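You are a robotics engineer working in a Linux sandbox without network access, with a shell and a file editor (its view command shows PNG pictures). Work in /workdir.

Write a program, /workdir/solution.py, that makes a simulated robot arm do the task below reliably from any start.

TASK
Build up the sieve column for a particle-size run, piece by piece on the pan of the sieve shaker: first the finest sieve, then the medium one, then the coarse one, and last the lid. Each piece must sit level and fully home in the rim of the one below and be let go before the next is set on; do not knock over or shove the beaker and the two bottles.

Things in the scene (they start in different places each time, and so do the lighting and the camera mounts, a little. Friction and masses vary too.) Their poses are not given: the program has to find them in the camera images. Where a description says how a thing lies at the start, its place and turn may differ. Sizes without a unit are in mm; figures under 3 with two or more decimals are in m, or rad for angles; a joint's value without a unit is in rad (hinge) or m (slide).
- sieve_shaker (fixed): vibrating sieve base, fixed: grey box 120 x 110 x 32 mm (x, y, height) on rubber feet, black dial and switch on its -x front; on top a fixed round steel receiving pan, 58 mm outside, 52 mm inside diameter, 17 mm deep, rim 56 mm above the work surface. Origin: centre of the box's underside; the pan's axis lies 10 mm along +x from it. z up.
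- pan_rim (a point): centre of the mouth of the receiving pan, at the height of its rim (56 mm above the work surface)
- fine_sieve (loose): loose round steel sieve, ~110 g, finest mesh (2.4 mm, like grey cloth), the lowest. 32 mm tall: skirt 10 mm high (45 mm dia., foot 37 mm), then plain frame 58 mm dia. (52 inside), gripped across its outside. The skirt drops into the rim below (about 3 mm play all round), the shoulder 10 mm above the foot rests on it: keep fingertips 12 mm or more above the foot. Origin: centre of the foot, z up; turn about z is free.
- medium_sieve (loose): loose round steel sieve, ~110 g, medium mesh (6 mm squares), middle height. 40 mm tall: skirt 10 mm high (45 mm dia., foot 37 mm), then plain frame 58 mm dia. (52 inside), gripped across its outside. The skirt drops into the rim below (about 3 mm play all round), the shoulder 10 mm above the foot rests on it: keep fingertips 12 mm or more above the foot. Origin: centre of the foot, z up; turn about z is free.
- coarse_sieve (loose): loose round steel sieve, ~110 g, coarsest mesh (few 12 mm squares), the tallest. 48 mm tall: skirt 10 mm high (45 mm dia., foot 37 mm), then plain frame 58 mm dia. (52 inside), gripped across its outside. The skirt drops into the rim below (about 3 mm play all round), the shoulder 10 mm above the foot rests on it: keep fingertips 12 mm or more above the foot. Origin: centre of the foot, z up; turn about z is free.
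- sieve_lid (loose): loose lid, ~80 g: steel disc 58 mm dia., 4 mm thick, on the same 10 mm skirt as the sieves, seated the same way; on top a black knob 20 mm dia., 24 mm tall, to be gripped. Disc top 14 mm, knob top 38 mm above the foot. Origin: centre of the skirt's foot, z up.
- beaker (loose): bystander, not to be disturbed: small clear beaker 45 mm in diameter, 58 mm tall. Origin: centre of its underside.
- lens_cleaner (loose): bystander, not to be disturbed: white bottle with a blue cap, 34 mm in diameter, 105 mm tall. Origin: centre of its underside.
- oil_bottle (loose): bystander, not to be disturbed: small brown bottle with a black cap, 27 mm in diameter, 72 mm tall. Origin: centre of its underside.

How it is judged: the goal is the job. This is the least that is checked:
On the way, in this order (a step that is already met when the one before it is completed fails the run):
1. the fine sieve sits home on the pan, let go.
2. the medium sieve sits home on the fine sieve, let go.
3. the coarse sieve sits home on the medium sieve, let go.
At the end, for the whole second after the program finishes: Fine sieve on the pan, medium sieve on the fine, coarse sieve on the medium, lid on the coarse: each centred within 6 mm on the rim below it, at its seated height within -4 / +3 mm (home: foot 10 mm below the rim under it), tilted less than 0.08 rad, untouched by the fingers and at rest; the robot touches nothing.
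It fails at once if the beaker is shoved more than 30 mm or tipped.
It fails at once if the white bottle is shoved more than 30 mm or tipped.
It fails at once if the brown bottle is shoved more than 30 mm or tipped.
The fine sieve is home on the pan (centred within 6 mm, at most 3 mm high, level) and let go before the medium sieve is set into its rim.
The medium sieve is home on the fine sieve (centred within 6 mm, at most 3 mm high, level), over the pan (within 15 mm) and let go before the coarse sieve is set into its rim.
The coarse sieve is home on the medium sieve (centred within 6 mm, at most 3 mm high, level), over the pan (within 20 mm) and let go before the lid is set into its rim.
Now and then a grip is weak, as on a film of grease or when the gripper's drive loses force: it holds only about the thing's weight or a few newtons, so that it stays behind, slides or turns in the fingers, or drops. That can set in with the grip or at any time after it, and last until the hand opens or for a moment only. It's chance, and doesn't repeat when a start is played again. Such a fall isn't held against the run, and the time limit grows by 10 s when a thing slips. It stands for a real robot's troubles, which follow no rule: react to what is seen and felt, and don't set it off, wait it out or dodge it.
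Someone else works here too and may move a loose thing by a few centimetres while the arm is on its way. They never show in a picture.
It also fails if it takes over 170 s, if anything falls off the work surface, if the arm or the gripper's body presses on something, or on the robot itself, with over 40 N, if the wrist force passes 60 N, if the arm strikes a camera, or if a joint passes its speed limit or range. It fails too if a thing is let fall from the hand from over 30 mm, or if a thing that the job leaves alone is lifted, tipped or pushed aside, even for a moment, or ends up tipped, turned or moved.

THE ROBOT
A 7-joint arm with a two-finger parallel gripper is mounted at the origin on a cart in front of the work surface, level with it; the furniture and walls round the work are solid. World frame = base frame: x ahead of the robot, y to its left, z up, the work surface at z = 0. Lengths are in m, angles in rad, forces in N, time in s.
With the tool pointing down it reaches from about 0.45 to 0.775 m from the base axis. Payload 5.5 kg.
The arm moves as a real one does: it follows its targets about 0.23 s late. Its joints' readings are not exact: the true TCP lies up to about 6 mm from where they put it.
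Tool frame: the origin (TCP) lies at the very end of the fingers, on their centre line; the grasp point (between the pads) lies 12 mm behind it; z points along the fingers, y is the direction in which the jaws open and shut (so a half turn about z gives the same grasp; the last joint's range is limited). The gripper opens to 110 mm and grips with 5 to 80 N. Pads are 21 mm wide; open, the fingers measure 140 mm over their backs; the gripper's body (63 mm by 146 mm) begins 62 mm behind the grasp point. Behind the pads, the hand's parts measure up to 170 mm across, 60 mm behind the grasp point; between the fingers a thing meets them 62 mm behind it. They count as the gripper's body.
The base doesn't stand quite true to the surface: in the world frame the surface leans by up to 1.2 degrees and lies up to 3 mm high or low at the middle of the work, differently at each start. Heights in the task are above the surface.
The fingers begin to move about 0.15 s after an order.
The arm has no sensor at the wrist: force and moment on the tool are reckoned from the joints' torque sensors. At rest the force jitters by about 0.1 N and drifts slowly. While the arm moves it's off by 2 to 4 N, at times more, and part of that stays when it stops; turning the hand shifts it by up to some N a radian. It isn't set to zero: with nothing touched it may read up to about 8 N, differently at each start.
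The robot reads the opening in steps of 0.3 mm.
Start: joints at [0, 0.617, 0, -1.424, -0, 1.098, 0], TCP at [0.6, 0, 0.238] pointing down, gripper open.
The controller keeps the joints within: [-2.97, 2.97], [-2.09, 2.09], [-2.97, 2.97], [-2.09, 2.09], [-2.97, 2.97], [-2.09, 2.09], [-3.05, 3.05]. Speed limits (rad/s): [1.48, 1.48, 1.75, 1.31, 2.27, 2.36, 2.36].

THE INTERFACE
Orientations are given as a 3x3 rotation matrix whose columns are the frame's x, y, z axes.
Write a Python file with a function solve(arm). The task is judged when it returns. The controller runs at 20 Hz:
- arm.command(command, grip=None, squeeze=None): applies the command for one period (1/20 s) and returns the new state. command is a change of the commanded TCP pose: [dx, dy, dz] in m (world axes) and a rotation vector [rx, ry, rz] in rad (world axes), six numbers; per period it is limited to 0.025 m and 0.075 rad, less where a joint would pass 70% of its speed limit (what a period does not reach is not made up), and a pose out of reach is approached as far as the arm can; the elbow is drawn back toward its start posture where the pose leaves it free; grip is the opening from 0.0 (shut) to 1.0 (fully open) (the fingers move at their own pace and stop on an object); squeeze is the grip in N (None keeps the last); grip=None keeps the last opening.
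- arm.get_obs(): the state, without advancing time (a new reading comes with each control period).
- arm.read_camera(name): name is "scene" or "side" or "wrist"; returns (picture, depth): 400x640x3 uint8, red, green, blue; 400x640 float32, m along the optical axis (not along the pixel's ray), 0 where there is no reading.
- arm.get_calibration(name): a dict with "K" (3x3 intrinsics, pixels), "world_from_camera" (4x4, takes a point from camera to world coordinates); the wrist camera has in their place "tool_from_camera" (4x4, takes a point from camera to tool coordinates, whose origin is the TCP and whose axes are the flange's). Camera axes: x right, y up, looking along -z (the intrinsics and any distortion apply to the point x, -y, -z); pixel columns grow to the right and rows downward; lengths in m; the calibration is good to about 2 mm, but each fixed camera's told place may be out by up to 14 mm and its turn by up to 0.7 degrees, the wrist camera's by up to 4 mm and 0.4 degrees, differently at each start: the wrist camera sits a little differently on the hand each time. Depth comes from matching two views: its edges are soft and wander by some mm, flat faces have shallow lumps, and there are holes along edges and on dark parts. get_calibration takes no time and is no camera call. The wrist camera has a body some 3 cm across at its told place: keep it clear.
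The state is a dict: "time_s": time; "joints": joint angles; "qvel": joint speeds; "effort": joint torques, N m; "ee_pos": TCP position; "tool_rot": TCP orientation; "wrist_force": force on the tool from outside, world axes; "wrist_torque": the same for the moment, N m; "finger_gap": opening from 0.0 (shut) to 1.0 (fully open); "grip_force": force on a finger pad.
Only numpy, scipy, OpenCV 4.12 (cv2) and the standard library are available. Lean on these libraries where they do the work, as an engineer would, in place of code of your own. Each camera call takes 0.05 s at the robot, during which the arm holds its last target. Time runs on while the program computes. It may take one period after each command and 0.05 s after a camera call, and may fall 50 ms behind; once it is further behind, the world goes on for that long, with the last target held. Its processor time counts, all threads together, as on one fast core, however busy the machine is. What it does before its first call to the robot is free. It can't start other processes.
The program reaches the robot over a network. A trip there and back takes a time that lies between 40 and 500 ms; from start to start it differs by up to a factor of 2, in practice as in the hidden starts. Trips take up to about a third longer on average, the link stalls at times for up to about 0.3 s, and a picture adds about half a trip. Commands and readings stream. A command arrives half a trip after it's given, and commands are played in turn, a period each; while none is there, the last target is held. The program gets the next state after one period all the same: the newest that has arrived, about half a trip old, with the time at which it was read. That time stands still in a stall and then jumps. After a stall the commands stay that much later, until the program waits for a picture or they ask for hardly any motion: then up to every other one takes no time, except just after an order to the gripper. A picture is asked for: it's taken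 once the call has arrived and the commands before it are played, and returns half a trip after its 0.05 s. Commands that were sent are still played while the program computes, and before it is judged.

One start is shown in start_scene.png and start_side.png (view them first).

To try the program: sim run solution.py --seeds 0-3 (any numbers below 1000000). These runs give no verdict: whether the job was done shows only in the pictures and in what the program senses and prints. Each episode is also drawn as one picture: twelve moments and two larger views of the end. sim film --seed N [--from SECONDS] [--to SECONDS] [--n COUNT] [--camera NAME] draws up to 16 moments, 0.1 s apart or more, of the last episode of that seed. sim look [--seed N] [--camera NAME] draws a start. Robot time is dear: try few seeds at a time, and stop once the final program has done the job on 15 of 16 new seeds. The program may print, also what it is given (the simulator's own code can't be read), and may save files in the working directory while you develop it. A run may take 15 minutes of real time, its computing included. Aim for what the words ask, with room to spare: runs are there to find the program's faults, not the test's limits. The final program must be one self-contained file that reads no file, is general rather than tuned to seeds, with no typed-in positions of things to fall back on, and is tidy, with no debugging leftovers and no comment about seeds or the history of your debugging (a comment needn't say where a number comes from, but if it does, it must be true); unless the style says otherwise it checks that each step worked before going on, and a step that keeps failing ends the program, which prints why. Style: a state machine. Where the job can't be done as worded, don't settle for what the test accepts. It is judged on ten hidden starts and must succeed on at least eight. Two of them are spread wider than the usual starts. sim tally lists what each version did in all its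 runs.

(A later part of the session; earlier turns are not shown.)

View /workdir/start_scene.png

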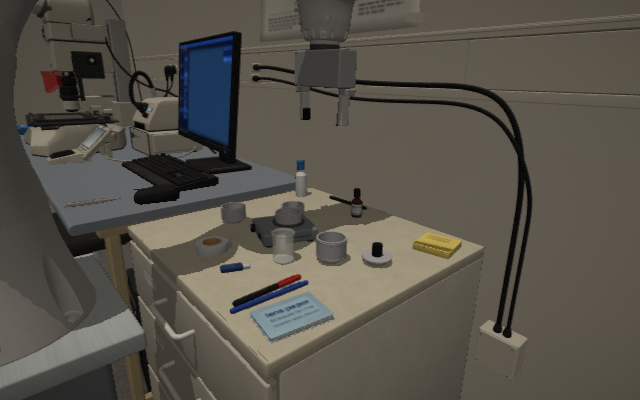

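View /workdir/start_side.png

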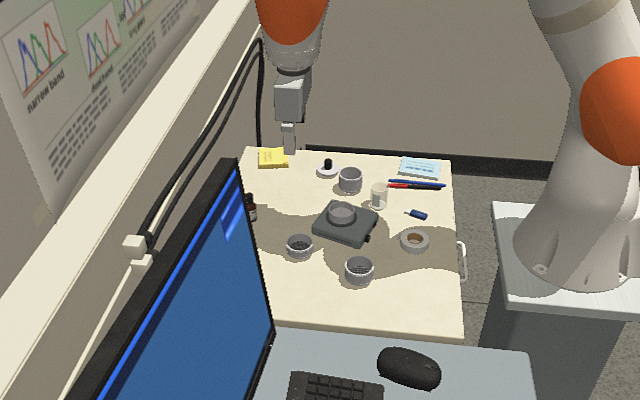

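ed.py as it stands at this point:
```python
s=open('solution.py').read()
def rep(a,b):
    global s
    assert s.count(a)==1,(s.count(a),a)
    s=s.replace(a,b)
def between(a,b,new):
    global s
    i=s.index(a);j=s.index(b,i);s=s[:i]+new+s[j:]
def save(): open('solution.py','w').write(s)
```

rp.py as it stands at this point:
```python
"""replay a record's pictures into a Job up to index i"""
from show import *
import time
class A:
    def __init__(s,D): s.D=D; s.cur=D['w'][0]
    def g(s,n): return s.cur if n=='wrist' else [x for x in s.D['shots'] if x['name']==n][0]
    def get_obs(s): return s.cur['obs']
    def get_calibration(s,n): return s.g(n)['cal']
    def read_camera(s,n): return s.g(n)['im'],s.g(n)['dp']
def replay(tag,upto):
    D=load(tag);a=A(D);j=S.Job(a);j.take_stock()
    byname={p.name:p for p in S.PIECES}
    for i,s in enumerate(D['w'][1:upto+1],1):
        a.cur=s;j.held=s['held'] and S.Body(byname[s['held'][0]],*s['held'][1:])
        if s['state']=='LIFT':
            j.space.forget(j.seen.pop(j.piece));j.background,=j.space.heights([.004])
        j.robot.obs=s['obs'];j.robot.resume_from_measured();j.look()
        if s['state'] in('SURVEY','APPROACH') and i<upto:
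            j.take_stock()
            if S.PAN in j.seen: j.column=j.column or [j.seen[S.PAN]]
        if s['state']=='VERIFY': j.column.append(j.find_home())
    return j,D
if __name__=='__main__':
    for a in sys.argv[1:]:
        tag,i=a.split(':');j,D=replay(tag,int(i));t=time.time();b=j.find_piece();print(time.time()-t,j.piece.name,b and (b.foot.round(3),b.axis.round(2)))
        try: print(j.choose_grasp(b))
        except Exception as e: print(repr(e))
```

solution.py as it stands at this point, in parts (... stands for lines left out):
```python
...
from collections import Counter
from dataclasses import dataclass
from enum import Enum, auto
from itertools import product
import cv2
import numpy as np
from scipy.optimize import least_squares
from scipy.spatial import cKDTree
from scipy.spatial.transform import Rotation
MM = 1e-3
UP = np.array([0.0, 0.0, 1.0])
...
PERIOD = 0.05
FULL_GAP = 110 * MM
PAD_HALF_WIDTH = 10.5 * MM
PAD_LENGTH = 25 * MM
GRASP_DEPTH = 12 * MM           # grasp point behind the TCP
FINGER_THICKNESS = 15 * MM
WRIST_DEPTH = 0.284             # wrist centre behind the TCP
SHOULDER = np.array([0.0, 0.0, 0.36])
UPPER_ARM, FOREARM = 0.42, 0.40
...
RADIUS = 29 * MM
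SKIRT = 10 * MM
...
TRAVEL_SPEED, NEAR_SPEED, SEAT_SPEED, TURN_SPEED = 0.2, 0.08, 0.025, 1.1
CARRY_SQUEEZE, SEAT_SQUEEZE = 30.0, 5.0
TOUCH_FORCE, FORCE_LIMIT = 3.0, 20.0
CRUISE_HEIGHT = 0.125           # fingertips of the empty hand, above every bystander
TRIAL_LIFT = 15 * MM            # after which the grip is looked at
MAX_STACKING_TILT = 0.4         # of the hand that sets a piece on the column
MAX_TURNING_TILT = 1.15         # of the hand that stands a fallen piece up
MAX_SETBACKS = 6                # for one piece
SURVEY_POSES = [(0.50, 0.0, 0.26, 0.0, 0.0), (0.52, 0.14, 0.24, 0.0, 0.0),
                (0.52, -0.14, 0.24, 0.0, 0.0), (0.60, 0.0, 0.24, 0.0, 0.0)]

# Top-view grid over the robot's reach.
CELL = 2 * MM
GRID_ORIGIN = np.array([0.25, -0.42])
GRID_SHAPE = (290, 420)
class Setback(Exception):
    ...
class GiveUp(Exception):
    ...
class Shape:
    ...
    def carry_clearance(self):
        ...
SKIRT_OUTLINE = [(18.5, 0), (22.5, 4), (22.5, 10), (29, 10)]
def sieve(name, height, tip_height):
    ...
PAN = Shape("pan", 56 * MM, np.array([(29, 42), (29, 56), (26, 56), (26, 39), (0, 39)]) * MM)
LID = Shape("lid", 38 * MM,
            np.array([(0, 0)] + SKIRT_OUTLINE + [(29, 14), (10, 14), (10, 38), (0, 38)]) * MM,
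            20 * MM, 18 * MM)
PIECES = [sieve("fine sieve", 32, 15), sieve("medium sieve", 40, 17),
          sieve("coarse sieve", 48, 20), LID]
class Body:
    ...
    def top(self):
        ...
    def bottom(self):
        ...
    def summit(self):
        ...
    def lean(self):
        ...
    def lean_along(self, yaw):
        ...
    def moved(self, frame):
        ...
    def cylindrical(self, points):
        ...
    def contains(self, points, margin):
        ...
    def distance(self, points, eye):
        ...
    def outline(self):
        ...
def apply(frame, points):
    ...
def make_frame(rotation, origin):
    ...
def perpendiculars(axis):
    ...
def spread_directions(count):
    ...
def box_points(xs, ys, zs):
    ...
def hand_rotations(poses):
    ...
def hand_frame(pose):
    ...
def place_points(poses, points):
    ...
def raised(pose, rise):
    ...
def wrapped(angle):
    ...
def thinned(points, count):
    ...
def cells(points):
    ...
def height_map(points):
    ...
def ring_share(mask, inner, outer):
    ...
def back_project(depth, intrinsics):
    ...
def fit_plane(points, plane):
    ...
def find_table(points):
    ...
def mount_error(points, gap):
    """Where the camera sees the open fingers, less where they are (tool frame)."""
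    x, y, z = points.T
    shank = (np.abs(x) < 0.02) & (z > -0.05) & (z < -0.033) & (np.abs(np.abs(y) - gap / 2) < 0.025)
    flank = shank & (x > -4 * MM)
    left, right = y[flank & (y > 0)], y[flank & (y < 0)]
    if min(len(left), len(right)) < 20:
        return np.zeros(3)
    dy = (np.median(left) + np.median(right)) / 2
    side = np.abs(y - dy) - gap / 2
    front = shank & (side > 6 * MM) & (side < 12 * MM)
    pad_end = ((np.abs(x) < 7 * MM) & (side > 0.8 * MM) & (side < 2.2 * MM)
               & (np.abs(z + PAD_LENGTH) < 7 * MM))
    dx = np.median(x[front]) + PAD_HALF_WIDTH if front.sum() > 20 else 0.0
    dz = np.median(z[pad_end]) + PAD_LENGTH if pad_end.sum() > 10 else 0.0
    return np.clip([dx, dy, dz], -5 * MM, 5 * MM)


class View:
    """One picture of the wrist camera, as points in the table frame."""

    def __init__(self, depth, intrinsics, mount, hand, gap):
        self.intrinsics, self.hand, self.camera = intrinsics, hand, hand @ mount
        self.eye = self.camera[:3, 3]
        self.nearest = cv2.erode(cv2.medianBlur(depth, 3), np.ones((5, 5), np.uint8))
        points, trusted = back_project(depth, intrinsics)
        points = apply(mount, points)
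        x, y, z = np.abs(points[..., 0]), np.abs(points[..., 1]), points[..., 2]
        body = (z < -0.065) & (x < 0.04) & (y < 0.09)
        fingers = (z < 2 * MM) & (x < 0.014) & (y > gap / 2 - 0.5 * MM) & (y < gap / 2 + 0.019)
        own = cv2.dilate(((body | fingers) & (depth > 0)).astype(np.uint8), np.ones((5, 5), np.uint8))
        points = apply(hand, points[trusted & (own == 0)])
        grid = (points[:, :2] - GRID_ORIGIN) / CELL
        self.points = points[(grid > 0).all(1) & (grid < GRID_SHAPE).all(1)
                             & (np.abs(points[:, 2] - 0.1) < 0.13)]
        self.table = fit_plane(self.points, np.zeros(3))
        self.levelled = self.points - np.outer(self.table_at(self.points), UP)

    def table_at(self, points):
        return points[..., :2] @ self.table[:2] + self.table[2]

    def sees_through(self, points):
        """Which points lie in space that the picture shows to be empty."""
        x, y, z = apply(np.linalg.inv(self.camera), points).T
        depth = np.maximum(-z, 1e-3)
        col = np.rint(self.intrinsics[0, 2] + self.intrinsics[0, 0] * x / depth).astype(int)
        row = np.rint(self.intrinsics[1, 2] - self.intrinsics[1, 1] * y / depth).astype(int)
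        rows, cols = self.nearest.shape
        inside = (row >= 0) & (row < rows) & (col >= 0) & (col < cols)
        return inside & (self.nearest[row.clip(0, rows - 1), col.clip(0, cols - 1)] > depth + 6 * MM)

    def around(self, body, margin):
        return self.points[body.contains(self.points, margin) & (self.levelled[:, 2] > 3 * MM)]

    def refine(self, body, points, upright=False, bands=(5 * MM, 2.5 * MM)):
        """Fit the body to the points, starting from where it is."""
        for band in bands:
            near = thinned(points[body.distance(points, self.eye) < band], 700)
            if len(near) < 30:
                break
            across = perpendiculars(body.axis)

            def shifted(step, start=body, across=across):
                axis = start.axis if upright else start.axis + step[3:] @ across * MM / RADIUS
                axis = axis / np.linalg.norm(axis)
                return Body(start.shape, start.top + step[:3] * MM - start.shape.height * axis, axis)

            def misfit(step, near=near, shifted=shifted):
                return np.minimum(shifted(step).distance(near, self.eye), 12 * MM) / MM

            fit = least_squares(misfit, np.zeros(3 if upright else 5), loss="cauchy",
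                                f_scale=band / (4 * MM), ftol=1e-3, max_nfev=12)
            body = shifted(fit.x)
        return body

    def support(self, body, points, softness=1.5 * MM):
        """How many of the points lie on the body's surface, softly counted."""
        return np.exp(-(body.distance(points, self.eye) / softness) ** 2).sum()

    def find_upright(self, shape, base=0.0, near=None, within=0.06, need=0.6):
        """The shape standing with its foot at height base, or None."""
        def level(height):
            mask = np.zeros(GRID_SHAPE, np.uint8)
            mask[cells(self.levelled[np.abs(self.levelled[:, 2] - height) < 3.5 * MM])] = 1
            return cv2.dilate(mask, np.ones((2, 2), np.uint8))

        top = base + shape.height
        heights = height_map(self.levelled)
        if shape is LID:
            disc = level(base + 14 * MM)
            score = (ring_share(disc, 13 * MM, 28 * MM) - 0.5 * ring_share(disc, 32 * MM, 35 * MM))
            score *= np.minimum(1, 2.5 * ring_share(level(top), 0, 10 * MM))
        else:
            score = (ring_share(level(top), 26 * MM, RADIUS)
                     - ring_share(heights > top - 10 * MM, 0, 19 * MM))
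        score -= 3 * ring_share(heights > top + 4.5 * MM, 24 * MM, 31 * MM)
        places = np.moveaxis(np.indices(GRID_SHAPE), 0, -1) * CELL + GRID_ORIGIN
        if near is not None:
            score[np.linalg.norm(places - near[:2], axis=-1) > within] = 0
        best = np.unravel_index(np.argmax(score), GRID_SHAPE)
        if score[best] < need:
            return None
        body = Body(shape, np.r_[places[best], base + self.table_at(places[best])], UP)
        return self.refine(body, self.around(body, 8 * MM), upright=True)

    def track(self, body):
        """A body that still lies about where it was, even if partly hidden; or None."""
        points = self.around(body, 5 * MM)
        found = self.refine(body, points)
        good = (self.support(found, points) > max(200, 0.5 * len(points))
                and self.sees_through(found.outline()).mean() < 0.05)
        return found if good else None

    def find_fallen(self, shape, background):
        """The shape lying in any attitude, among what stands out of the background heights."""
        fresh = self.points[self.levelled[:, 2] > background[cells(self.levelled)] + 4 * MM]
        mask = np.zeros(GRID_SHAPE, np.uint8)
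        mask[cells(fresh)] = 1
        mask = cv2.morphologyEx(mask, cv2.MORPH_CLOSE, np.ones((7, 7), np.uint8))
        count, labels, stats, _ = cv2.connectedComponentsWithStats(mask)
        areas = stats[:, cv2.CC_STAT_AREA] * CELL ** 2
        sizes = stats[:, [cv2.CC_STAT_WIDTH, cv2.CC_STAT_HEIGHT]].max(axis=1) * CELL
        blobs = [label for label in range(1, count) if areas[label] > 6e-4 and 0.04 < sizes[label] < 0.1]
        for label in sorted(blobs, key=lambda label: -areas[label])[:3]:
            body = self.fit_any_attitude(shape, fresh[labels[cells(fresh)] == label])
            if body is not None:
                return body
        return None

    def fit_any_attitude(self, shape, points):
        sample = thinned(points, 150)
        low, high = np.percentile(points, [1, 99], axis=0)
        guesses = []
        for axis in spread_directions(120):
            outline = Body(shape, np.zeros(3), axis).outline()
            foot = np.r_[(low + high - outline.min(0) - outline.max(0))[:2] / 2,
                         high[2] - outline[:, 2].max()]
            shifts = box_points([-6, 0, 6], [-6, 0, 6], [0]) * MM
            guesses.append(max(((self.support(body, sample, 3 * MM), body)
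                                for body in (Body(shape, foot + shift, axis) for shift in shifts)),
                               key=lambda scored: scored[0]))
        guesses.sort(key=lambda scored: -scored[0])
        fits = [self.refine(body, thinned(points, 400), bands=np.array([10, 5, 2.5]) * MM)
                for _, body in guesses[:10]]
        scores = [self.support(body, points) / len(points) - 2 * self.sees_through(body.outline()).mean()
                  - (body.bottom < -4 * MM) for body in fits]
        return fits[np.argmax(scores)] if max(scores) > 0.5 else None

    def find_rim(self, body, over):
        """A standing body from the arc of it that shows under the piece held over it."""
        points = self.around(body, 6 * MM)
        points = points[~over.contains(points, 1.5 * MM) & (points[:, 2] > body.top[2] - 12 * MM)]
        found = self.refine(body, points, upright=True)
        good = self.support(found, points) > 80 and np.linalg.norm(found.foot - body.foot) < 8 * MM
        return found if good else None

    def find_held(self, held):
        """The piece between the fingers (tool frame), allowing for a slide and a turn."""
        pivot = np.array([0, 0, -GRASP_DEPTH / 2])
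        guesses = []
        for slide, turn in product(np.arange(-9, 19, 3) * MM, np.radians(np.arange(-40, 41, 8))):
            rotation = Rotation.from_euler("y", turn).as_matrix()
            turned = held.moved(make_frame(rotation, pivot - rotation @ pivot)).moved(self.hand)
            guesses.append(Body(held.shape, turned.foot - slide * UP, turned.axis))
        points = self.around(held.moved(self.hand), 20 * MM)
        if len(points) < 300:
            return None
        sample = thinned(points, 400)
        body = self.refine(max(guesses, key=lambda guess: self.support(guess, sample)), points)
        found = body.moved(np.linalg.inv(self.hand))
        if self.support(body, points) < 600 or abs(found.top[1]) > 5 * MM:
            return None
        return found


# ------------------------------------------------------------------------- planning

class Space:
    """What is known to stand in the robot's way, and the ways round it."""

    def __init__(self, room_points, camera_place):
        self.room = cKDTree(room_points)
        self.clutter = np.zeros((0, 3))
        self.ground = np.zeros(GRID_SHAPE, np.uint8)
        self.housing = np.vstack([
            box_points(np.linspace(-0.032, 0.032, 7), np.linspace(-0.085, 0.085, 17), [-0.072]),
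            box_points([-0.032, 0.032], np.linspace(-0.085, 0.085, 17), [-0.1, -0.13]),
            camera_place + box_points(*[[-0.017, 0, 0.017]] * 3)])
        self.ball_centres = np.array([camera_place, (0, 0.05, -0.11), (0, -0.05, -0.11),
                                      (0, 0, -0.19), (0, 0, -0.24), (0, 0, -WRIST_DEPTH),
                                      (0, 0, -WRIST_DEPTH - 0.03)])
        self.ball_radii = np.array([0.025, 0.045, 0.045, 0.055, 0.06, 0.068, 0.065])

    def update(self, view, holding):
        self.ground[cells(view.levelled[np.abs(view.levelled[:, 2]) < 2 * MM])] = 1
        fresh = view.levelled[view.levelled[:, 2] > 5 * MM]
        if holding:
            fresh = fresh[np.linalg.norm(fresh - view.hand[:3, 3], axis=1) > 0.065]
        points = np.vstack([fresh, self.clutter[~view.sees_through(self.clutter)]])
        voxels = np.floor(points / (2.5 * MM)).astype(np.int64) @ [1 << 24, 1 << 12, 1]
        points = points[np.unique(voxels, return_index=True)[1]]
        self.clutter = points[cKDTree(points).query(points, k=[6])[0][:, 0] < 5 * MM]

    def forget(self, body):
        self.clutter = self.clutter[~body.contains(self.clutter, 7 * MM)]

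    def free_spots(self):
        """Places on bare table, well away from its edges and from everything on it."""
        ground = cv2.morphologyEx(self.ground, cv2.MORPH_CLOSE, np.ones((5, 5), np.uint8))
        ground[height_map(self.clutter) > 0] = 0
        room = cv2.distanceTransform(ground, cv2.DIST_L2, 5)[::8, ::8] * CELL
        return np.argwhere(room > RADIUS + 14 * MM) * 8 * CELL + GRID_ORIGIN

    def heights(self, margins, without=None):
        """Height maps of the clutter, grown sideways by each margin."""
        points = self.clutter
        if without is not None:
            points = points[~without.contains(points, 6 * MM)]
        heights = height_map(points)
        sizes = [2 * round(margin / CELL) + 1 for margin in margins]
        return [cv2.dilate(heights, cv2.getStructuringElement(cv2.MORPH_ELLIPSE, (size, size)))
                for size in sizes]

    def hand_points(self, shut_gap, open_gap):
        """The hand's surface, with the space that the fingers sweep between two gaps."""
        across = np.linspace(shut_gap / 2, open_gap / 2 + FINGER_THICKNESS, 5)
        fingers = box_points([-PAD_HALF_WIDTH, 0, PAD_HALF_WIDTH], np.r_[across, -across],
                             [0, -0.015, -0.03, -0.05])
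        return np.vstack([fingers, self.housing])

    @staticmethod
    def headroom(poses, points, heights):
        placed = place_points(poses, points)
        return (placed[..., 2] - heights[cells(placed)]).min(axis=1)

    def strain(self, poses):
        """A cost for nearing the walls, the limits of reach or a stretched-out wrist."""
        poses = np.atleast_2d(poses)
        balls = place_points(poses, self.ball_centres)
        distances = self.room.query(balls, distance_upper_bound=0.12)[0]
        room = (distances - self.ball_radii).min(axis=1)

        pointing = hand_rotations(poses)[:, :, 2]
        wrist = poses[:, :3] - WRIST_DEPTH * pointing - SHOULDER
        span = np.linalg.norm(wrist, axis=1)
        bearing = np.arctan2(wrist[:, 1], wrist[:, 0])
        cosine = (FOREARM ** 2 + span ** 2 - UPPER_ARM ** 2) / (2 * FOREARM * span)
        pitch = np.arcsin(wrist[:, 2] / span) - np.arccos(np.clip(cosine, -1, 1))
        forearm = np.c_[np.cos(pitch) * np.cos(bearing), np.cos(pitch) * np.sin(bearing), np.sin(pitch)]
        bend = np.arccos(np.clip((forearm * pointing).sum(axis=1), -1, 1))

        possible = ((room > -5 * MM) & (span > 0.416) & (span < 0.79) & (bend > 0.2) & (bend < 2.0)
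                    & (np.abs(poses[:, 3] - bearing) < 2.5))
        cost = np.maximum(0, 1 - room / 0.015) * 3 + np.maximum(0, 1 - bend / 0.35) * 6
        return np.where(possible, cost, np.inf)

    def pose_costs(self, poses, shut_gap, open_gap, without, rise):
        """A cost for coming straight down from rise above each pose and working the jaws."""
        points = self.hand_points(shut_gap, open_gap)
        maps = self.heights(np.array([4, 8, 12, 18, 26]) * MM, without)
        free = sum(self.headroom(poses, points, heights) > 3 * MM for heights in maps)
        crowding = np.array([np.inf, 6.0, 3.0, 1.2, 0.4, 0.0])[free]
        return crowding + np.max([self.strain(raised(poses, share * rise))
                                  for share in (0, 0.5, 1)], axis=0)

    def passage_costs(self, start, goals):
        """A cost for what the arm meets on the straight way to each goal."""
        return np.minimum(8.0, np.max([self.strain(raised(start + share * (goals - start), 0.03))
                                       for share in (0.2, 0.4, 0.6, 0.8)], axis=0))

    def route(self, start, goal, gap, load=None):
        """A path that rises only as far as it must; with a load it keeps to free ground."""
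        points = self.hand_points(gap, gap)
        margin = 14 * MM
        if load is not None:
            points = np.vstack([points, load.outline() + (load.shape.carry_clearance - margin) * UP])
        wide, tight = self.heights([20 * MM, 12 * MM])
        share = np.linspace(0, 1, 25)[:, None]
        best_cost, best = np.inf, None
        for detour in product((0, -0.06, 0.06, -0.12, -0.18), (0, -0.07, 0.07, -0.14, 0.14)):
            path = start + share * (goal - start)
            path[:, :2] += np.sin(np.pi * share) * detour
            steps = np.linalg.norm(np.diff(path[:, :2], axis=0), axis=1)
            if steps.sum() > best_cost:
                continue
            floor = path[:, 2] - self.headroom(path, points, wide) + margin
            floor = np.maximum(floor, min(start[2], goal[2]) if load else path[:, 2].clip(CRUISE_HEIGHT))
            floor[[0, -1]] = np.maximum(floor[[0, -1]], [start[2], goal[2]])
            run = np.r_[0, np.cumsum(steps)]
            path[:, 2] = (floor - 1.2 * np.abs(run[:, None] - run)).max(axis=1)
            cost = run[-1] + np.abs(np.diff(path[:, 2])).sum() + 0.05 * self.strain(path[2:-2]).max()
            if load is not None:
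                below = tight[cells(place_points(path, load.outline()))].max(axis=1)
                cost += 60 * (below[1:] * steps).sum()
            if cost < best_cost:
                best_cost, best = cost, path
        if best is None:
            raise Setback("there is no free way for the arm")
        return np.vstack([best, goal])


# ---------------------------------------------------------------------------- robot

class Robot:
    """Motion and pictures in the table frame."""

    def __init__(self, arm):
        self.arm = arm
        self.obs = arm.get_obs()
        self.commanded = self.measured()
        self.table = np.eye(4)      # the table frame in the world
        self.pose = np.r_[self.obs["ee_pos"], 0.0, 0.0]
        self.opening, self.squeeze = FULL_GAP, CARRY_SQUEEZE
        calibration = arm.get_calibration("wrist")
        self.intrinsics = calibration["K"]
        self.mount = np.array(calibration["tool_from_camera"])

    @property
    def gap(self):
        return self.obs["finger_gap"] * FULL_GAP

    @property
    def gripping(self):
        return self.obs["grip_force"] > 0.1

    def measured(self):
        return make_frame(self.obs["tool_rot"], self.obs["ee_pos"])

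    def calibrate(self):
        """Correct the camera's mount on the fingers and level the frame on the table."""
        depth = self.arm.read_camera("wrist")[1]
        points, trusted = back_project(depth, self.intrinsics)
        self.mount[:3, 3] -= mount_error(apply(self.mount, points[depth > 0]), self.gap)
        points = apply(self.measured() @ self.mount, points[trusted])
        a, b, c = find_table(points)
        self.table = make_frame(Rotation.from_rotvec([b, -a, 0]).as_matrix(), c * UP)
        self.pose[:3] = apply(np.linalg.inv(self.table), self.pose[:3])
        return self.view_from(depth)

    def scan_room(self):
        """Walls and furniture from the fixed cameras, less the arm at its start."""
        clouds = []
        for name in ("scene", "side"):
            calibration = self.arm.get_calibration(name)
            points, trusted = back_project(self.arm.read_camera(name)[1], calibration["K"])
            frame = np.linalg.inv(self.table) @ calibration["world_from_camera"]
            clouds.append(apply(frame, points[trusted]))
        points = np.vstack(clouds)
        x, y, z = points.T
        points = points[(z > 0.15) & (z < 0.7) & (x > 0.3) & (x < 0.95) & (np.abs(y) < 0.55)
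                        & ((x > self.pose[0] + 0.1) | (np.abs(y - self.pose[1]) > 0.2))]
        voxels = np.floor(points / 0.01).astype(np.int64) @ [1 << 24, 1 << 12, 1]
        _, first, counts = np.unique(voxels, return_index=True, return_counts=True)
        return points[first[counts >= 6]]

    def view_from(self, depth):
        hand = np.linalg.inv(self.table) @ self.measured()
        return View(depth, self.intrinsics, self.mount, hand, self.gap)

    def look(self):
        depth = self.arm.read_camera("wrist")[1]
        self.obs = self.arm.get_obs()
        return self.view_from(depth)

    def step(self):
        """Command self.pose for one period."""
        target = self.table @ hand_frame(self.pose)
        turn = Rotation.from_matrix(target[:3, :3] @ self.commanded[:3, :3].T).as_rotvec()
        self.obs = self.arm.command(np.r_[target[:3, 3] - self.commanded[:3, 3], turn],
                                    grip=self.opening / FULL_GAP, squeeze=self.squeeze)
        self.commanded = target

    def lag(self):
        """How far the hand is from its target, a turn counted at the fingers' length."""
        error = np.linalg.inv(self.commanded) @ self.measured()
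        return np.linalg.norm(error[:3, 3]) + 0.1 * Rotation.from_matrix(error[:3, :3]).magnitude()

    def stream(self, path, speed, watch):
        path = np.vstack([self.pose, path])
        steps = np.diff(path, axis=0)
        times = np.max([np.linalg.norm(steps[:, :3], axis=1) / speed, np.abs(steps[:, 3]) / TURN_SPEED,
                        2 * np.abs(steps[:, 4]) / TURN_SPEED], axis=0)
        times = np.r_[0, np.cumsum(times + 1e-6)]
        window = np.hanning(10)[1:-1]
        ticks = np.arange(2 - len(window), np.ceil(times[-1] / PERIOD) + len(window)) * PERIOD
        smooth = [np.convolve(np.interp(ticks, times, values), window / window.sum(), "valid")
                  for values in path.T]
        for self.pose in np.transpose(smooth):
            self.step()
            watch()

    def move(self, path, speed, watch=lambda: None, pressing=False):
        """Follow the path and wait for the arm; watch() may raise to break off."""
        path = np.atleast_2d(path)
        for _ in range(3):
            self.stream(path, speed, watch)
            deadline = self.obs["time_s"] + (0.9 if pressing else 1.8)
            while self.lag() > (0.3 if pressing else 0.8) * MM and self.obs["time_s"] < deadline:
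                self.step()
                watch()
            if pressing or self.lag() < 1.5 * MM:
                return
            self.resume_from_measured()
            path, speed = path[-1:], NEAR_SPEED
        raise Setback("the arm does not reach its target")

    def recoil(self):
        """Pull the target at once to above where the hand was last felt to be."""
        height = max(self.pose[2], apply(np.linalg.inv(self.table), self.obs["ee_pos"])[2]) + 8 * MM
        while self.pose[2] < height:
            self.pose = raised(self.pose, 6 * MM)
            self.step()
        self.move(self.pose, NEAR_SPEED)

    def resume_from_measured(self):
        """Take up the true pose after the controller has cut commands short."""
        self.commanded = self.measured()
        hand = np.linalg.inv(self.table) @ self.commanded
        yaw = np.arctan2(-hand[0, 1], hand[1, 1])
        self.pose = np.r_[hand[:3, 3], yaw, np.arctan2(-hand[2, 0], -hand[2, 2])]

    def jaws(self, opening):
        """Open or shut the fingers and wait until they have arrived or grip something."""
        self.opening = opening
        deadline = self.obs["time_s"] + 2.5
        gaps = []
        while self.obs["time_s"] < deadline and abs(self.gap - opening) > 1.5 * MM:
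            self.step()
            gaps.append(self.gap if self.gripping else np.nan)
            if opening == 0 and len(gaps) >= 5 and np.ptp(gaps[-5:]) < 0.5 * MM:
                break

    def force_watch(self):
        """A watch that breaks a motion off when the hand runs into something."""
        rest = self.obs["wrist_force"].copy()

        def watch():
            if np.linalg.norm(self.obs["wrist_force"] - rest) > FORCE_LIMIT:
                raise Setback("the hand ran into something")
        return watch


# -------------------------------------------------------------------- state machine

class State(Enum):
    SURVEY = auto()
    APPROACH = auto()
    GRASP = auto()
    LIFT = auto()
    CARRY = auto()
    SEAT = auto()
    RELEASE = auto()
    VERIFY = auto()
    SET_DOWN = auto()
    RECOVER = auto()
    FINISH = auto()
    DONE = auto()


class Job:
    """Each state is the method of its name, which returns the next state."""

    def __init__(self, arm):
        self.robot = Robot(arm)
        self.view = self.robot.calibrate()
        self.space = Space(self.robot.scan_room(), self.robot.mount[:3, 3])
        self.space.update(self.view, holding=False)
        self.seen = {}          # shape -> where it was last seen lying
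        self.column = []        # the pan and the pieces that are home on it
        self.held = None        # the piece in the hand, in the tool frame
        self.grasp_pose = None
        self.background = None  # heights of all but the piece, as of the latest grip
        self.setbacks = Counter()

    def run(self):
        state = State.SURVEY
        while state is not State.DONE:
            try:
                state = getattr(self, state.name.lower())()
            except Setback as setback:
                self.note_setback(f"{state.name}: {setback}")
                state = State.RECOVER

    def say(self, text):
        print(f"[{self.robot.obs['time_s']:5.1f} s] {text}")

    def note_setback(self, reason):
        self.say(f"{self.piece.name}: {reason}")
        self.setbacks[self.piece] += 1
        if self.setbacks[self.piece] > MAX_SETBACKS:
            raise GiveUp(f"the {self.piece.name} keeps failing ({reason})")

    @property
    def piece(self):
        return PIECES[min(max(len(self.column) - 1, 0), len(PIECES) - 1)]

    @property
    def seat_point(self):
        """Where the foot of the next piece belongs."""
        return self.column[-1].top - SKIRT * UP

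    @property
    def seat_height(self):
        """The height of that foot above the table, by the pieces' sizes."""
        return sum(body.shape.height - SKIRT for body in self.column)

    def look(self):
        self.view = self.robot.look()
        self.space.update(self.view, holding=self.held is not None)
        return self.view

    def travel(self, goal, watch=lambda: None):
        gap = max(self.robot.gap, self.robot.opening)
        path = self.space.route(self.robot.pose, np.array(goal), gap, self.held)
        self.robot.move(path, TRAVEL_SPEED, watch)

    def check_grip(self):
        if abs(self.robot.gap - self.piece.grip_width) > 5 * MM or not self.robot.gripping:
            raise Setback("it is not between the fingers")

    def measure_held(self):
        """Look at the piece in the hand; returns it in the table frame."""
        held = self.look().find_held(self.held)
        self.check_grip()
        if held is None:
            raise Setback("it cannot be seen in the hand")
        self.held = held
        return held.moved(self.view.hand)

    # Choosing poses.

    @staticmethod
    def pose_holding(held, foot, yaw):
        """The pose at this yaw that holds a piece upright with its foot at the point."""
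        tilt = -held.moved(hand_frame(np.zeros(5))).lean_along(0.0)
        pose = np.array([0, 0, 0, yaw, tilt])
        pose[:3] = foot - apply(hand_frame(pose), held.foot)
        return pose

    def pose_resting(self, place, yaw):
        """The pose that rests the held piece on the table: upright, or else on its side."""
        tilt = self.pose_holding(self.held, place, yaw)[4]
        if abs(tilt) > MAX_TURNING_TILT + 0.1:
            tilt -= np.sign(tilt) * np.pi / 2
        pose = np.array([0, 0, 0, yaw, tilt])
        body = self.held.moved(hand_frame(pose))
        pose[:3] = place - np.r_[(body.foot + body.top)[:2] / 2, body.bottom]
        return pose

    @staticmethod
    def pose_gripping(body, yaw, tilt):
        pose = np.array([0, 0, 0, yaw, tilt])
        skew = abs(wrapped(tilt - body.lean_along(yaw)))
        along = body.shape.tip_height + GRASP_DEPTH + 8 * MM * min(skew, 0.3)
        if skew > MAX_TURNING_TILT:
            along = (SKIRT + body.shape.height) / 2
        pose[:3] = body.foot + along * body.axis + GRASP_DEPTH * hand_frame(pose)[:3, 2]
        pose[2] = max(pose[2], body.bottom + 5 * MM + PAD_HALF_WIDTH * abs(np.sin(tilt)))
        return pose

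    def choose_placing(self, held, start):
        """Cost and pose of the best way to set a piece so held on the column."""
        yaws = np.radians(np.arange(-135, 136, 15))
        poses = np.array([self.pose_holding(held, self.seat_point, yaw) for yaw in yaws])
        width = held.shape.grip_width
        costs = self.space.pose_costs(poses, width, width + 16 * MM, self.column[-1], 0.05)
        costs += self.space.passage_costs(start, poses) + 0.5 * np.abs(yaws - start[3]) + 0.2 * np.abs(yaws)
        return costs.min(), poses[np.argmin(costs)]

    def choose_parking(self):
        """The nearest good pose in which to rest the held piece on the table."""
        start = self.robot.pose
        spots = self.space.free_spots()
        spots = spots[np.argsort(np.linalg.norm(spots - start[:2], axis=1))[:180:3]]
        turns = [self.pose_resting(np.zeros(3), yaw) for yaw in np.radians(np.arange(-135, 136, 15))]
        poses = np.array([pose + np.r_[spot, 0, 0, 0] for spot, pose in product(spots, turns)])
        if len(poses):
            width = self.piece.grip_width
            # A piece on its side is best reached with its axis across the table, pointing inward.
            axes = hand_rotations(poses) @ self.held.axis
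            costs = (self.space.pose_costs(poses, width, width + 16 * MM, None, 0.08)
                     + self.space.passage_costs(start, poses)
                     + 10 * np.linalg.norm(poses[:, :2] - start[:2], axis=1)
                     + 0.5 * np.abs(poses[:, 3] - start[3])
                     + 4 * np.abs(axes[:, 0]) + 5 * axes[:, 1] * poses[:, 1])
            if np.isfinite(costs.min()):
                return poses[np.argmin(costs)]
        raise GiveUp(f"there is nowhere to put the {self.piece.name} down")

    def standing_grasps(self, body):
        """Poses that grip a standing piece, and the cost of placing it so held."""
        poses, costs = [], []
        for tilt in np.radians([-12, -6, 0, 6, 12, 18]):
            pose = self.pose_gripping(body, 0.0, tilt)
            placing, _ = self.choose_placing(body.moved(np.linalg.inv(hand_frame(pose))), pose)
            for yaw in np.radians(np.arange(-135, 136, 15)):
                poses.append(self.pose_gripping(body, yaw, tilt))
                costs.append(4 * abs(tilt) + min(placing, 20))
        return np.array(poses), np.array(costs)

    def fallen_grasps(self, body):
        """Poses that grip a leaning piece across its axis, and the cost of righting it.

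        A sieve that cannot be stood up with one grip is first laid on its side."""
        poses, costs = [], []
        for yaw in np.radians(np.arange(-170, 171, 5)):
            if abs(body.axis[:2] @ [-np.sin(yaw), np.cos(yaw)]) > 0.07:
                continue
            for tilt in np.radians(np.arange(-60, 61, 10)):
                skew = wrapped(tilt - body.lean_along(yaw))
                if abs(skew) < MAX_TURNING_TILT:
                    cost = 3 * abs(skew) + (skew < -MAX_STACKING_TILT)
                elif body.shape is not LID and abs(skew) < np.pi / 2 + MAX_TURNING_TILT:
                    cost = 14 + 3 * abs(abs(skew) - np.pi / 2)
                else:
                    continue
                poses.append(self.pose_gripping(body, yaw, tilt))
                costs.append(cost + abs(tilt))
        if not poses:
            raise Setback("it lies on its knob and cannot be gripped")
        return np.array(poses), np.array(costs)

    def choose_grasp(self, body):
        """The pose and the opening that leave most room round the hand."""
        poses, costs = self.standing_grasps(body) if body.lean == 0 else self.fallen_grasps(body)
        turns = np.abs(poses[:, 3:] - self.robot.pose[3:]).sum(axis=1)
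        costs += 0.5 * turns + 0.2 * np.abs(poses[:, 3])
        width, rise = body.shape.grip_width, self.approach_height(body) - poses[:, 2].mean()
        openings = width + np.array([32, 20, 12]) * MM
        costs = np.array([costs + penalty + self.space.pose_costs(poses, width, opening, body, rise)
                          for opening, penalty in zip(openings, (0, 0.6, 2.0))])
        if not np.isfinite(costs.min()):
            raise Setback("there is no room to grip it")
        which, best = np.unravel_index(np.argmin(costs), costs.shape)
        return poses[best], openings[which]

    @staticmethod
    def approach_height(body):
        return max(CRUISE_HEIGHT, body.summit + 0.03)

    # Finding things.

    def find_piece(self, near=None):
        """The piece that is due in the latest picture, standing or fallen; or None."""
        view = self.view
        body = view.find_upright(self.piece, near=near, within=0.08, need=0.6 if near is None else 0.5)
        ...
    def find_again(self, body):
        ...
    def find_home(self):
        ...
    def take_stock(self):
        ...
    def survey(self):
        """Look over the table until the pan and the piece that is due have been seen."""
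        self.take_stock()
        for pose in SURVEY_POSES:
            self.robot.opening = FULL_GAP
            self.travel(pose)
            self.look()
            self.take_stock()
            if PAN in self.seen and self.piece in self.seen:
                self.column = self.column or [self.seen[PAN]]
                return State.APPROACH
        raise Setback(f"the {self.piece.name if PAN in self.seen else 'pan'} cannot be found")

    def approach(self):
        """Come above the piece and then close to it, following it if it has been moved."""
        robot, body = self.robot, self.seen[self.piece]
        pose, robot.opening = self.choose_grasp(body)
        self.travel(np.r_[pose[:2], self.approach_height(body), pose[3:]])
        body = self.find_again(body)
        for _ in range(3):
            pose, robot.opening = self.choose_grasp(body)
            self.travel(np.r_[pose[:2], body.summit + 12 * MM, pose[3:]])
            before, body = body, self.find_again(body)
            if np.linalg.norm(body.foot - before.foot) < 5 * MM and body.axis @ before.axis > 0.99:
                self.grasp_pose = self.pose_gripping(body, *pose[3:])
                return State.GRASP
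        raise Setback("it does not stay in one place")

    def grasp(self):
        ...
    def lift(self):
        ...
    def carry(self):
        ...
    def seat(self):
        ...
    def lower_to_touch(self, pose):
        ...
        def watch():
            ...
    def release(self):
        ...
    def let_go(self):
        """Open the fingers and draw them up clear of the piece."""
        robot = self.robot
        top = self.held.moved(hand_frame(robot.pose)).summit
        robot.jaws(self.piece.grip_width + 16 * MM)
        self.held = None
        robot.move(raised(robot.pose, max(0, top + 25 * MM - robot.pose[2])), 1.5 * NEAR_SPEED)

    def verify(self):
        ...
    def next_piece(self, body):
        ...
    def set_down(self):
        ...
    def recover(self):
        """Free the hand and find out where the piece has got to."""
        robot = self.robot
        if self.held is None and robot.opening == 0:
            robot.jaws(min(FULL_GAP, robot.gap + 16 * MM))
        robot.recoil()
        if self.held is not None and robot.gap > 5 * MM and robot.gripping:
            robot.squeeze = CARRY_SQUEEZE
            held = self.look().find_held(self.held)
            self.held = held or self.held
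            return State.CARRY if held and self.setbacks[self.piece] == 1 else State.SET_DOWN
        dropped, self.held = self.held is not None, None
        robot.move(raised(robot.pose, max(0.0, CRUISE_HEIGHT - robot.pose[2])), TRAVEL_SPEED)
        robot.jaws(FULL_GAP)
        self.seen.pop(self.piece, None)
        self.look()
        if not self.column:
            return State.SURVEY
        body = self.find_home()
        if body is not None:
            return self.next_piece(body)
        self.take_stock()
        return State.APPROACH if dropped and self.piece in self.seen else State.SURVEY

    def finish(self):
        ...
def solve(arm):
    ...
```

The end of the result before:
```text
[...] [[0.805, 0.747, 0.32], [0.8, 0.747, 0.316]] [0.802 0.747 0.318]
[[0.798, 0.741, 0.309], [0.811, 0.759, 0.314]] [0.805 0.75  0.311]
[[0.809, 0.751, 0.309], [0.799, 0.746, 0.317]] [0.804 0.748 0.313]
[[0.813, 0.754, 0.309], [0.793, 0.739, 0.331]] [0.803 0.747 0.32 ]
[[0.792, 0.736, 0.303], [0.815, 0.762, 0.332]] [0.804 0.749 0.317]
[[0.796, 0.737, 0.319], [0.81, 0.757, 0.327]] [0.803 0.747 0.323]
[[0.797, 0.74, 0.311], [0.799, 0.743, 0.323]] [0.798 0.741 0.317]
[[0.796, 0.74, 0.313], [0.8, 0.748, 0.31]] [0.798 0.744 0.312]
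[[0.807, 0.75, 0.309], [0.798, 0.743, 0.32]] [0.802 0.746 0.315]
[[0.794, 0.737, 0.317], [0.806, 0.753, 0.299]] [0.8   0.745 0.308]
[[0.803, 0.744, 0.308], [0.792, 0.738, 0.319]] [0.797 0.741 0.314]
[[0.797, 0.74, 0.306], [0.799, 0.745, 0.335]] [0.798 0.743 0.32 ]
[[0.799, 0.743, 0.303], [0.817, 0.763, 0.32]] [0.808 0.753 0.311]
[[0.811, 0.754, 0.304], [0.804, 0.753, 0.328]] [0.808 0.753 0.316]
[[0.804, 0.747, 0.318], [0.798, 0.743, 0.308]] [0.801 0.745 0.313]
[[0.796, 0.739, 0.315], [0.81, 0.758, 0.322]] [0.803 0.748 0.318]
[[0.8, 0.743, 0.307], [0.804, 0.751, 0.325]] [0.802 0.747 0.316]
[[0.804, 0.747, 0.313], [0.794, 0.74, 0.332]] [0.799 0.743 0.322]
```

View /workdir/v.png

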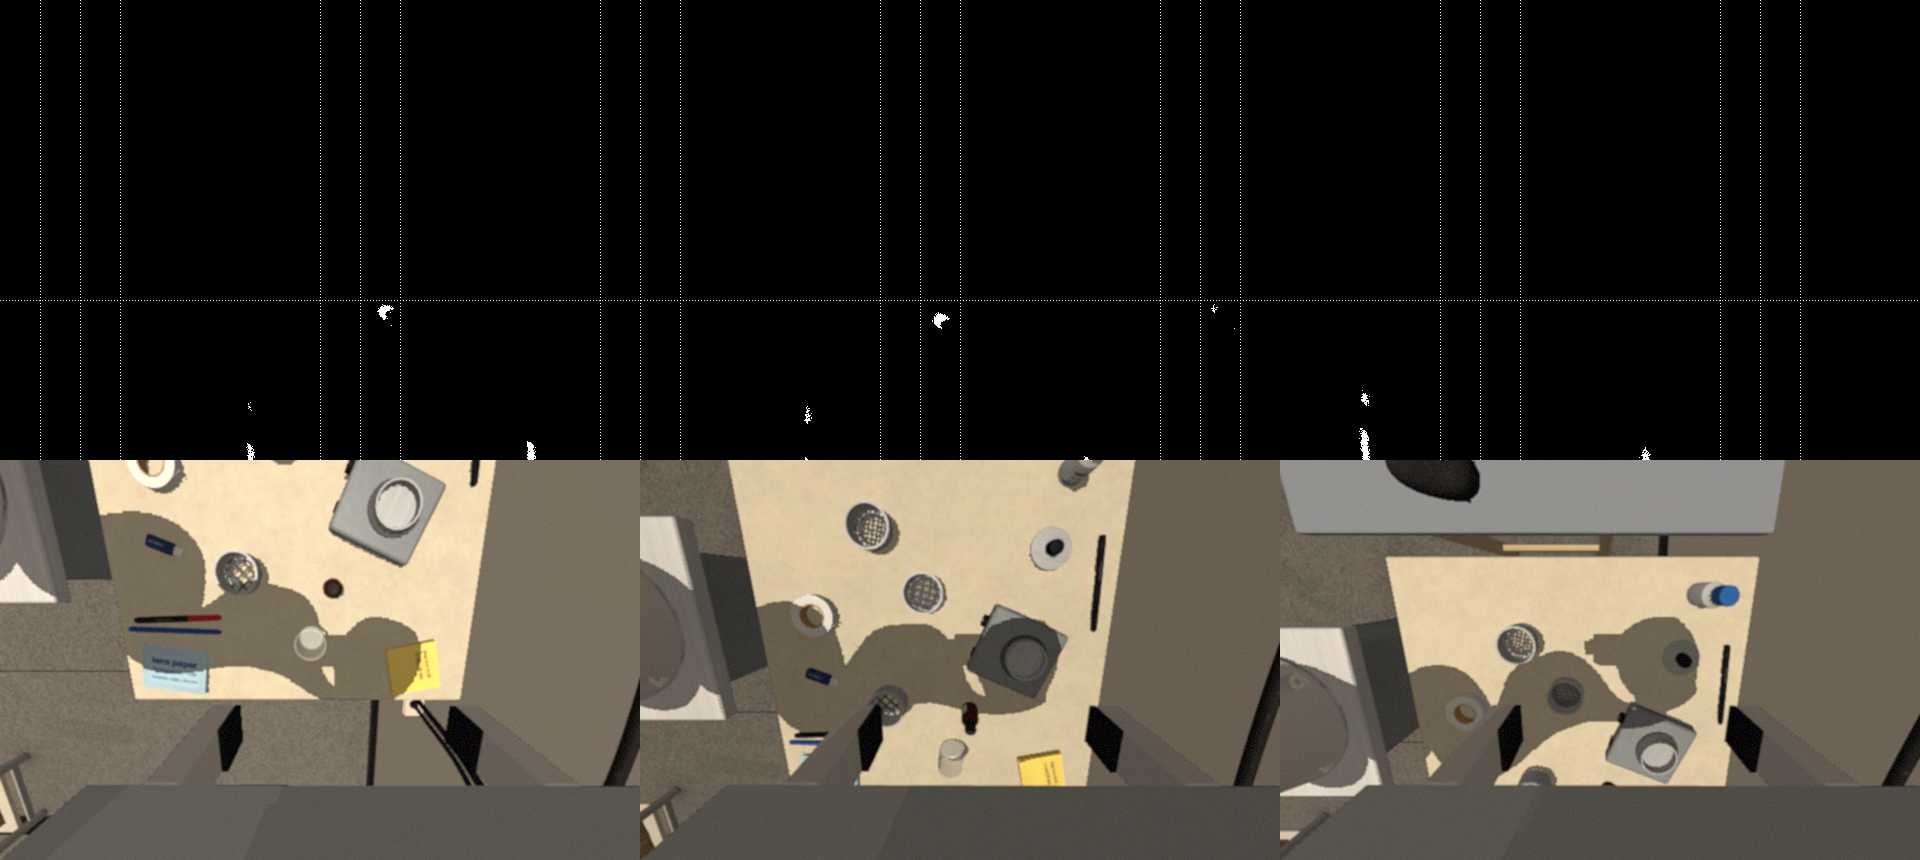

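```bash
cd /workdir; python3 - <<'E'
from ed import *
import ed
rep('''SURVEY_POSES =''','''CABLE_ROOM = np.array([32, 42]) * MM    # kept free before and below the duct on the wall
YAWS = np.radians(np.arange(-150, 151, 15))
SURVEY_POSES =''')
ed.s=ed.s.replace("np.radians(np.arange(-135, 136, 15))","YAWS")
rep('''        yaws = YAWS
        poses = np.array([self.pose_holding(held, self.seat_point, yaw) for yaw in yaws])''','''        poses = np.array([self.pose_holding(held, self.seat_point, yaw) for yaw in YAWS])''')
rep("0.5 * np.abs(yaws - start[3]) + 0.2 * np.abs(yaws)","0.5 * np.abs(YAWS - start[3]) + 0.2 * np.abs(YAWS)")
between("    def scan_room(self):","    def view_from",'''    def scan_room(self):
        """Each fixed camera's points on walls and furniture, less the arm at its start."""
        clouds = []
        for name in ("scene", "side"):
            calibration = self.arm.get_calibration(name)
            points, trusted = back_project(self.arm.read_camera(name)[1], calibration["K"])
            points = apply(np.linalg.inv(self.table) @ calibration["world_from_camera"], points[trusted])
            x, y, z = points.T
            clouds.append(points[(z > 0.15) & (z < 0.7) & (x > 0.3) & (x < 0.95) & (np.abs(y) < 0.55)
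                                 & ((x > self.pose[0] + 0.1) | (np.abs(y - self.pose[1]) > 0.2))])
        return clouds

''')
rep('''class Space:''','''def voxels(points, size):
    """One point of each occupied voxel, and how many there were in it."""
    keys = np.floor(points / size).astype(np.int64) @ [1 << 24, 1 << 12, 1]
    _, first, counts = np.unique(keys, return_index=True, return_counts=True)
    return points[first], counts


def overhang_corner(clouds):
    """(x, z) of the lower front edge of what juts out of the wall ahead.

    The cables that run along it are too thin and dark for the cameras' depth,
    so room is left for them."""
    corners = []
    for points in clouds:
        wall = points[np.abs(points[:, 1]) < 0.3]
        if len(wall):
            jutting = wall[wall[:, 0] < np.percentile(wall[:, 0], 80) - 0.035]
            if len(jutting) > 200:
                corners.append((np.median(jutting[:, 0]), np.percentile(jutting[:, 2], 5)))
    return np.mean(corners, axis=0) - CABLE_ROOM if corners else np.full(2, np.inf)


class Space:''')
rep('''    def __init__(self, room_points, camera_place):
        self.room = cKDTree(room_points)
''','''    def __init__(self, room_clouds, camera_place):
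        points, counts = voxels(np.vstack(room_clouds), 0.01)
        self.room = cKDTree(points[counts >= 6])
        self.overhang = overhang_corner(room_clouds)
''')
between("        self.ball_centres =","    def update(",'''        # Balls (centre, radius) that enclose the gripper's body, the camera and the wrist.
        self.balls = np.array(
            [(*corner, 0.021) for corner in box_points([-0.017, 0.017], [-0.06, 0.06], [-0.085, -0.14])]
            + [(*camera_place, 0.023), (0, 0, -0.19, 0.053), (0, 0, -0.24, 0.06),
               (0, 0, -WRIST_DEPTH, 0.068), (0, 0, -WRIST_DEPTH - 0.03, 0.065)])

''')
rep('''        voxels = np.floor(points / (2.5 * MM)).astype(np.int64) @ [1 << 24, 1 << 12, 1]
        points = points[np.unique(voxels, return_index=True)[1]]
''','''        points, _ = voxels(points, 2.5 * MM)
''')
between("        balls = place_points(poses, self.ball_centres)","        pointing =",'''        centres = place_points(poses, self.balls[:, :3])
        distances = np.minimum(
            self.room.query(centres, distance_upper_bound=0.09)[0],
            np.linalg.norm(np.maximum(0, self.overhang - centres[..., [0, 2]]), axis=-1))
        room = (distances - self.balls[:, 3]).min(axis=1)

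''')
rep("(room > -5 * MM)","(room > 0)")
rep("bearing) < 2.5","bearing) < 2.7")
rep("np.maximum(0, 1 - room / 0.015) * 3","np.maximum(0, 1 - room / 0.012) * 3")
between("    def route(self","# ---------------------------------------------------------------------------- robot",'''    def viewpoint(self, pose, height):
        """The pose at this height, drawn back from the wall as far as is needed."""
        poses = np.array([np.r_[pose[0] - back, pose[1], height, pose[3:]]
                          for back in np.arange(0, 0.11, 0.01)])
        return poses[np.argmin(self.strain(poses) + 20 * (pose[0] - poses[:, 0]))]

    def route(self, start, goal, gap, load=None):
        """A path over or round the clutter.

        The empty hand cruises above everything if the wall allows.  A load is kept
        low and over bare table, where a drop does least harm."""
        points, margin = self.hand_points(gap, gap), 14 * MM
        low = min(start[2], goal[2])
        levels = [(CRUISE_HEIGHT, 0.0), (low, 0.5)]
        if load is not None:
            outline = load.outline()
            points = np.vstack([points, outline + (load.shape.carry_clearance - margin) * UP])
            levels = [(low, 0.0)]
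        wide, tight = self.heights([20 * MM, 12 * MM])
        share = np.linspace(0, 1, 31)[:, None]
        best_cost, best = np.inf, None
        for (level, penalty), *detour in product(levels, (0, -0.06, 0.06, -0.12, -0.18),
                                                 (0, -0.07, 0.07, -0.14, 0.14)):
            path = start + share * (goal - start)
            path[:, :2] += np.sin(np.pi * share) * detour
            steps = np.linalg.norm(np.diff(path[:, :2], axis=0), axis=1)
            run = np.r_[0, np.cumsum(steps)]
            if penalty + run[-1] > best_cost:
                continue
            floor = np.maximum(path[:, 2] - self.headroom(path, points, wide) + margin, level)
            floor[[0, -1]] = np.maximum(floor[[0, -1]], [start[2], goal[2]])
            path[:, 2] = (floor - 1.2 * np.abs(run[:, None] - run)).max(axis=1)
            cost = (penalty + run[-1] + np.abs(np.diff(path[:, 2])).sum()
                    + 0.05 * self.strain(path[2:]).max())
            if load is not None:
                below = tight[cells(place_points(path, outline))].max(axis=1)
                cost += 60 * (below[1:] * steps).sum()
            if cost < best_cost:
                best_cost, best = cost, path
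        if best is None:
            raise Setback("there is no free way for the arm")
        return np.vstack([best, goal])


''')
rep('''    def pose_costs(self, poses, shut_gap, open_gap, without, rise):
        """A cost for coming straight down from rise above each pose and working the jaws."""''','''    def pose_costs(self, poses, shut_gap, open_gap, without=None):
        """A cost for coming straight down to each pose and working the jaws there."""''')
rep('''        return crowding + np.max([self.strain(raised(poses, share * rise))
                                  for share in (0, 0.5, 1)], axis=0)''','''        return crowding + np.max([self.strain(raised(poses, rise)) for rise in (0, 0.03, 0.06)], axis=0)''')
rep("self.column[-1], 0.05)","self.column[-1])")
rep("width + 16 * MM, None, 0.08)","width + 16 * MM)")
rep("        width, rise = body.shape.grip_width, self.approach_height(body) - poses[:, 2].mean()\n","        width = body.shape.grip_width\n")
rep("opening, body, rise)","opening, body)")
between("    @staticmethod\n    def approach_height","    # Finding things","")
rep("self.travel(np.r_[pose[:2], self.approach_height(body), pose[3:]])","self.travel(self.space.viewpoint(pose, max(CRUISE_HEIGHT, body.summit + 0.03)))")
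rep('''        robot.move(raised(robot.pose, max(0.0, CRUISE_HEIGHT - robot.pose[2])), TRAVEL_SPEED)
        robot.jaws(FULL_GAP)
''','''        robot.move(raised(robot.pose, 0.03), TRAVEL_SPEED)
        robot.jaws(2 * RADIUS + 32 * MM)
        self.look()
        self.travel(self.space.viewpoint(robot.pose, max(CRUISE_HEIGHT, robot.pose[2])))
''')
rep('''            self.robot.opening = FULL_GAP
            self.travel(pose)
''','''            self.travel(pose)
''')
save()
E
cat > mock.py <<'E'
"""planner-only rehearsal on synthetic layouts"""
from rp import *
from collections import Counter
from multiprocessing import Pool
D=load('10589')
def cyl(xy,r,z0,z1):
    a=np.linspace(0,6.283,80);return np.vstack([np.c_[xy[0]+q*r*np.cos(a),xy[1]+q*r*np.sin(a),np.full(80,z)] for z in (z1,(z0+z1)/2) for q in (1,.66,.33)])
def pts(b): return cyl(b.foot,.029,b.foot[2],b.foot[2]+.014) if 0 else (np.vstack([cyl(b.foot,.029,b.foot[2]+.01,b.foot[2]+.014),cyl(b.foot,.01,b.foot[2]+.02,b.top[2])]) if b.shape is S.LID else cyl(b.foot,.029,b.foot[2]+.012,b.top[2]))
def one(seed):
    rng=np.random.default_rng(seed);j=S.Job(A(D));sp=j.space;sp.overhang=sp.overhang+rng.uniform(-.005,.005,2)
    things=[(np.array([.70,.19])+rng.uniform(-.03,.03,2),.017,.105),(np.array([.70,-.03])+rng.uniform(-.03,.03,2),.0135,.072),(np.array([.59,-.23])+rng.uniform(-.04,.04,2)*[1,.5],.0225,.058)]
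    C=[cyl(p,r,0,h) for p,r,h in things];occ=[(p,r) for p,r,h in things]
    def place(r,xr,yr,g):
        while 1:
            p=np.array([rng.uniform(*xr),rng.uniform(*yr)])
            if np.hypot(*p)>.42 and all(np.linalg.norm(p-q)>r+s+g for q,s in occ): occ.append((p,r));return p
    pan=place(.07,(.42,.67),(-.2,.2),.005);a=rng.uniform(-.6,.6);B=S.box_points(np.arange(-.07,.05,.003),np.arange(-.055,.055,.003),[.036]);B[:,:2]=B[:,:2]@np.array([[np.cos(a),np.sin(a)],[-np.sin(a),np.cos(a)]])+pan
    C+=[B,cyl(pan,.029,.04,.056),S.box_points(np.arange(.3,.8,.004),np.arange(.29,.4,.004),[.025])]
    j.column=[S.Body(S.PAN,np.r_[pan,0],S.UP)];j.seen={}
    for p in S.PIECES: j.seen[p]=S.Body(p,np.r_[place(.029,(.38,.70),(-.22,.235),.02),0],S.UP);C.append(pts(j.seen[p]))
    sp.clutter=np.vstack(C);r=j.robot;r.pose=np.array(S.SURVEY_POSES[0]);r.obs=dict(r.obs);worst=[0];T=[0]
    def move(path,speed,*a,**k):
        path=np.vstack([r.pose,path]);st=np.diff(path,axis=0);T[0]+=np.maximum(np.linalg.norm(st[:,:3],axis=1)/speed,abs(st[:,3])/1.1).sum()
        fine=np.vstack([np.linspace(a,b,4) for a,b in zip(path,path[1:])]);worst[0]=max(worst[0],sp.strain(fine).max());r.pose=path[-1].copy();r.obs['finger_gap']=r.opening/.11
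    r.move=move;j.find_again=lambda b:b;tilts=[]
    try:
        for p in S.PIECES:
            st='approach';j.approach();g=j.grasp_pose;move([g],.08);b=j.seen.pop(p);sp.forget(b);j.held=b.moved(np.linalg.inv(S.hand_frame(g)));r.opening=p.grip_width;move([S.raised(g,.015)],.08);tilts.append(round(np.degrees(g[4])))
            st='carry';j.note_setback=lambda s:(_ for _ in ()).throw(S.Setback(s));j.carry();home=j.pose_holding(j.held,j.seat_point,r.pose[3]);move([home],.025)
            nb=S.Body(p,j.seat_point,S.UP);j.held=None;r.opening=p.grip_width+.016;move([np.r_[home[:2],nb.top[2]+.025,home[3:]]],.1);j.column.append(nb);sp.clutter=np.vstack([sp.clutter,pts(nb)]);b=None
    except S.Setback as e:
        b=j.seen.get(p,b);return seed,f'{st} {p.name} {e} piece {b.foot[:2].round(3)} pan {pan.round(3)} from {r.pose.round(2)} tilts {tilts}'
    return seed,'ok' if np.isfinite(worst[0]) else f'strain inf pan {pan.round(3)} {tilts}',round(T[0])
if __name__=='__main__':
    with Pool(4) as p: R=p.map(one,range(int(sys.argv[1])))
    for x in R:
        if x[1]!='ok': print(x)
    print(sum(x[1]=='ok' for x in R),len(R),max(x[2] for x in R if x[1]=='ok'),np.mean([x[2] for x in R if x[1]=='ok']))
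E
export OMP_NUM_THREADS=1 OPENBLAS_NUM_THREADS=1; time python3 mock.py 200
```

```text
(10, 'strain inf pan [0.526 0.183] [0, 12, 18, 0]', 24)
(37, 'approach lid there is no free way for the arm piece [0.698 0.129] pan [ 0.466 -0.157] from [0.66 0.13 0.12 0.79 0.31] tilts [0, 0, 0]')
(53, 'carry medium sieve it needs another grip to go on the column piece [ 0.581 -0.137] pan [0.67  0.108] from [ 0.58 -0.14  0.03  1.31 -0.1 ] tilts [-12, -6]')
(55, 'strain inf pan [ 0.437 -0.004] [0, 18, 0, 0]', 22)
(69, 'strain inf pan [0.422 0.071] [0, 12, 0, 0]', 24)
(77, 'approach medium sieve there is no free way for the arm piece [0.693 0.102] pan [0.513 0.117] from [0.66 0.1  0.12 0.79 0.31] tilts [0]')
(91, 'strain inf pan [0.52 0.03] [6, 0, 0, 6]', 21)
(136, 'approach lid there is no room to grip it piece [0.699 0.111] pan [0.464 0.124] from [ 0.46  0.12  0.17 -0.26 -0.  ] tilts [0, 12, 0]')
(164, 'strain inf pan [ 0.446 -0.172] [6, 18, 0, 0]', 23)
(182, 'strain inf pan [0.587 0.19 ] [0, 0, 6, 0]', 23)
(192, 'strain inf pan [ 0.452 -0.088] [0, 18, 0, 18]', 24)
189 200 28 22.12169312169312

real	1m34.748s
user	5m53.324s
sys	0m6.992s
```

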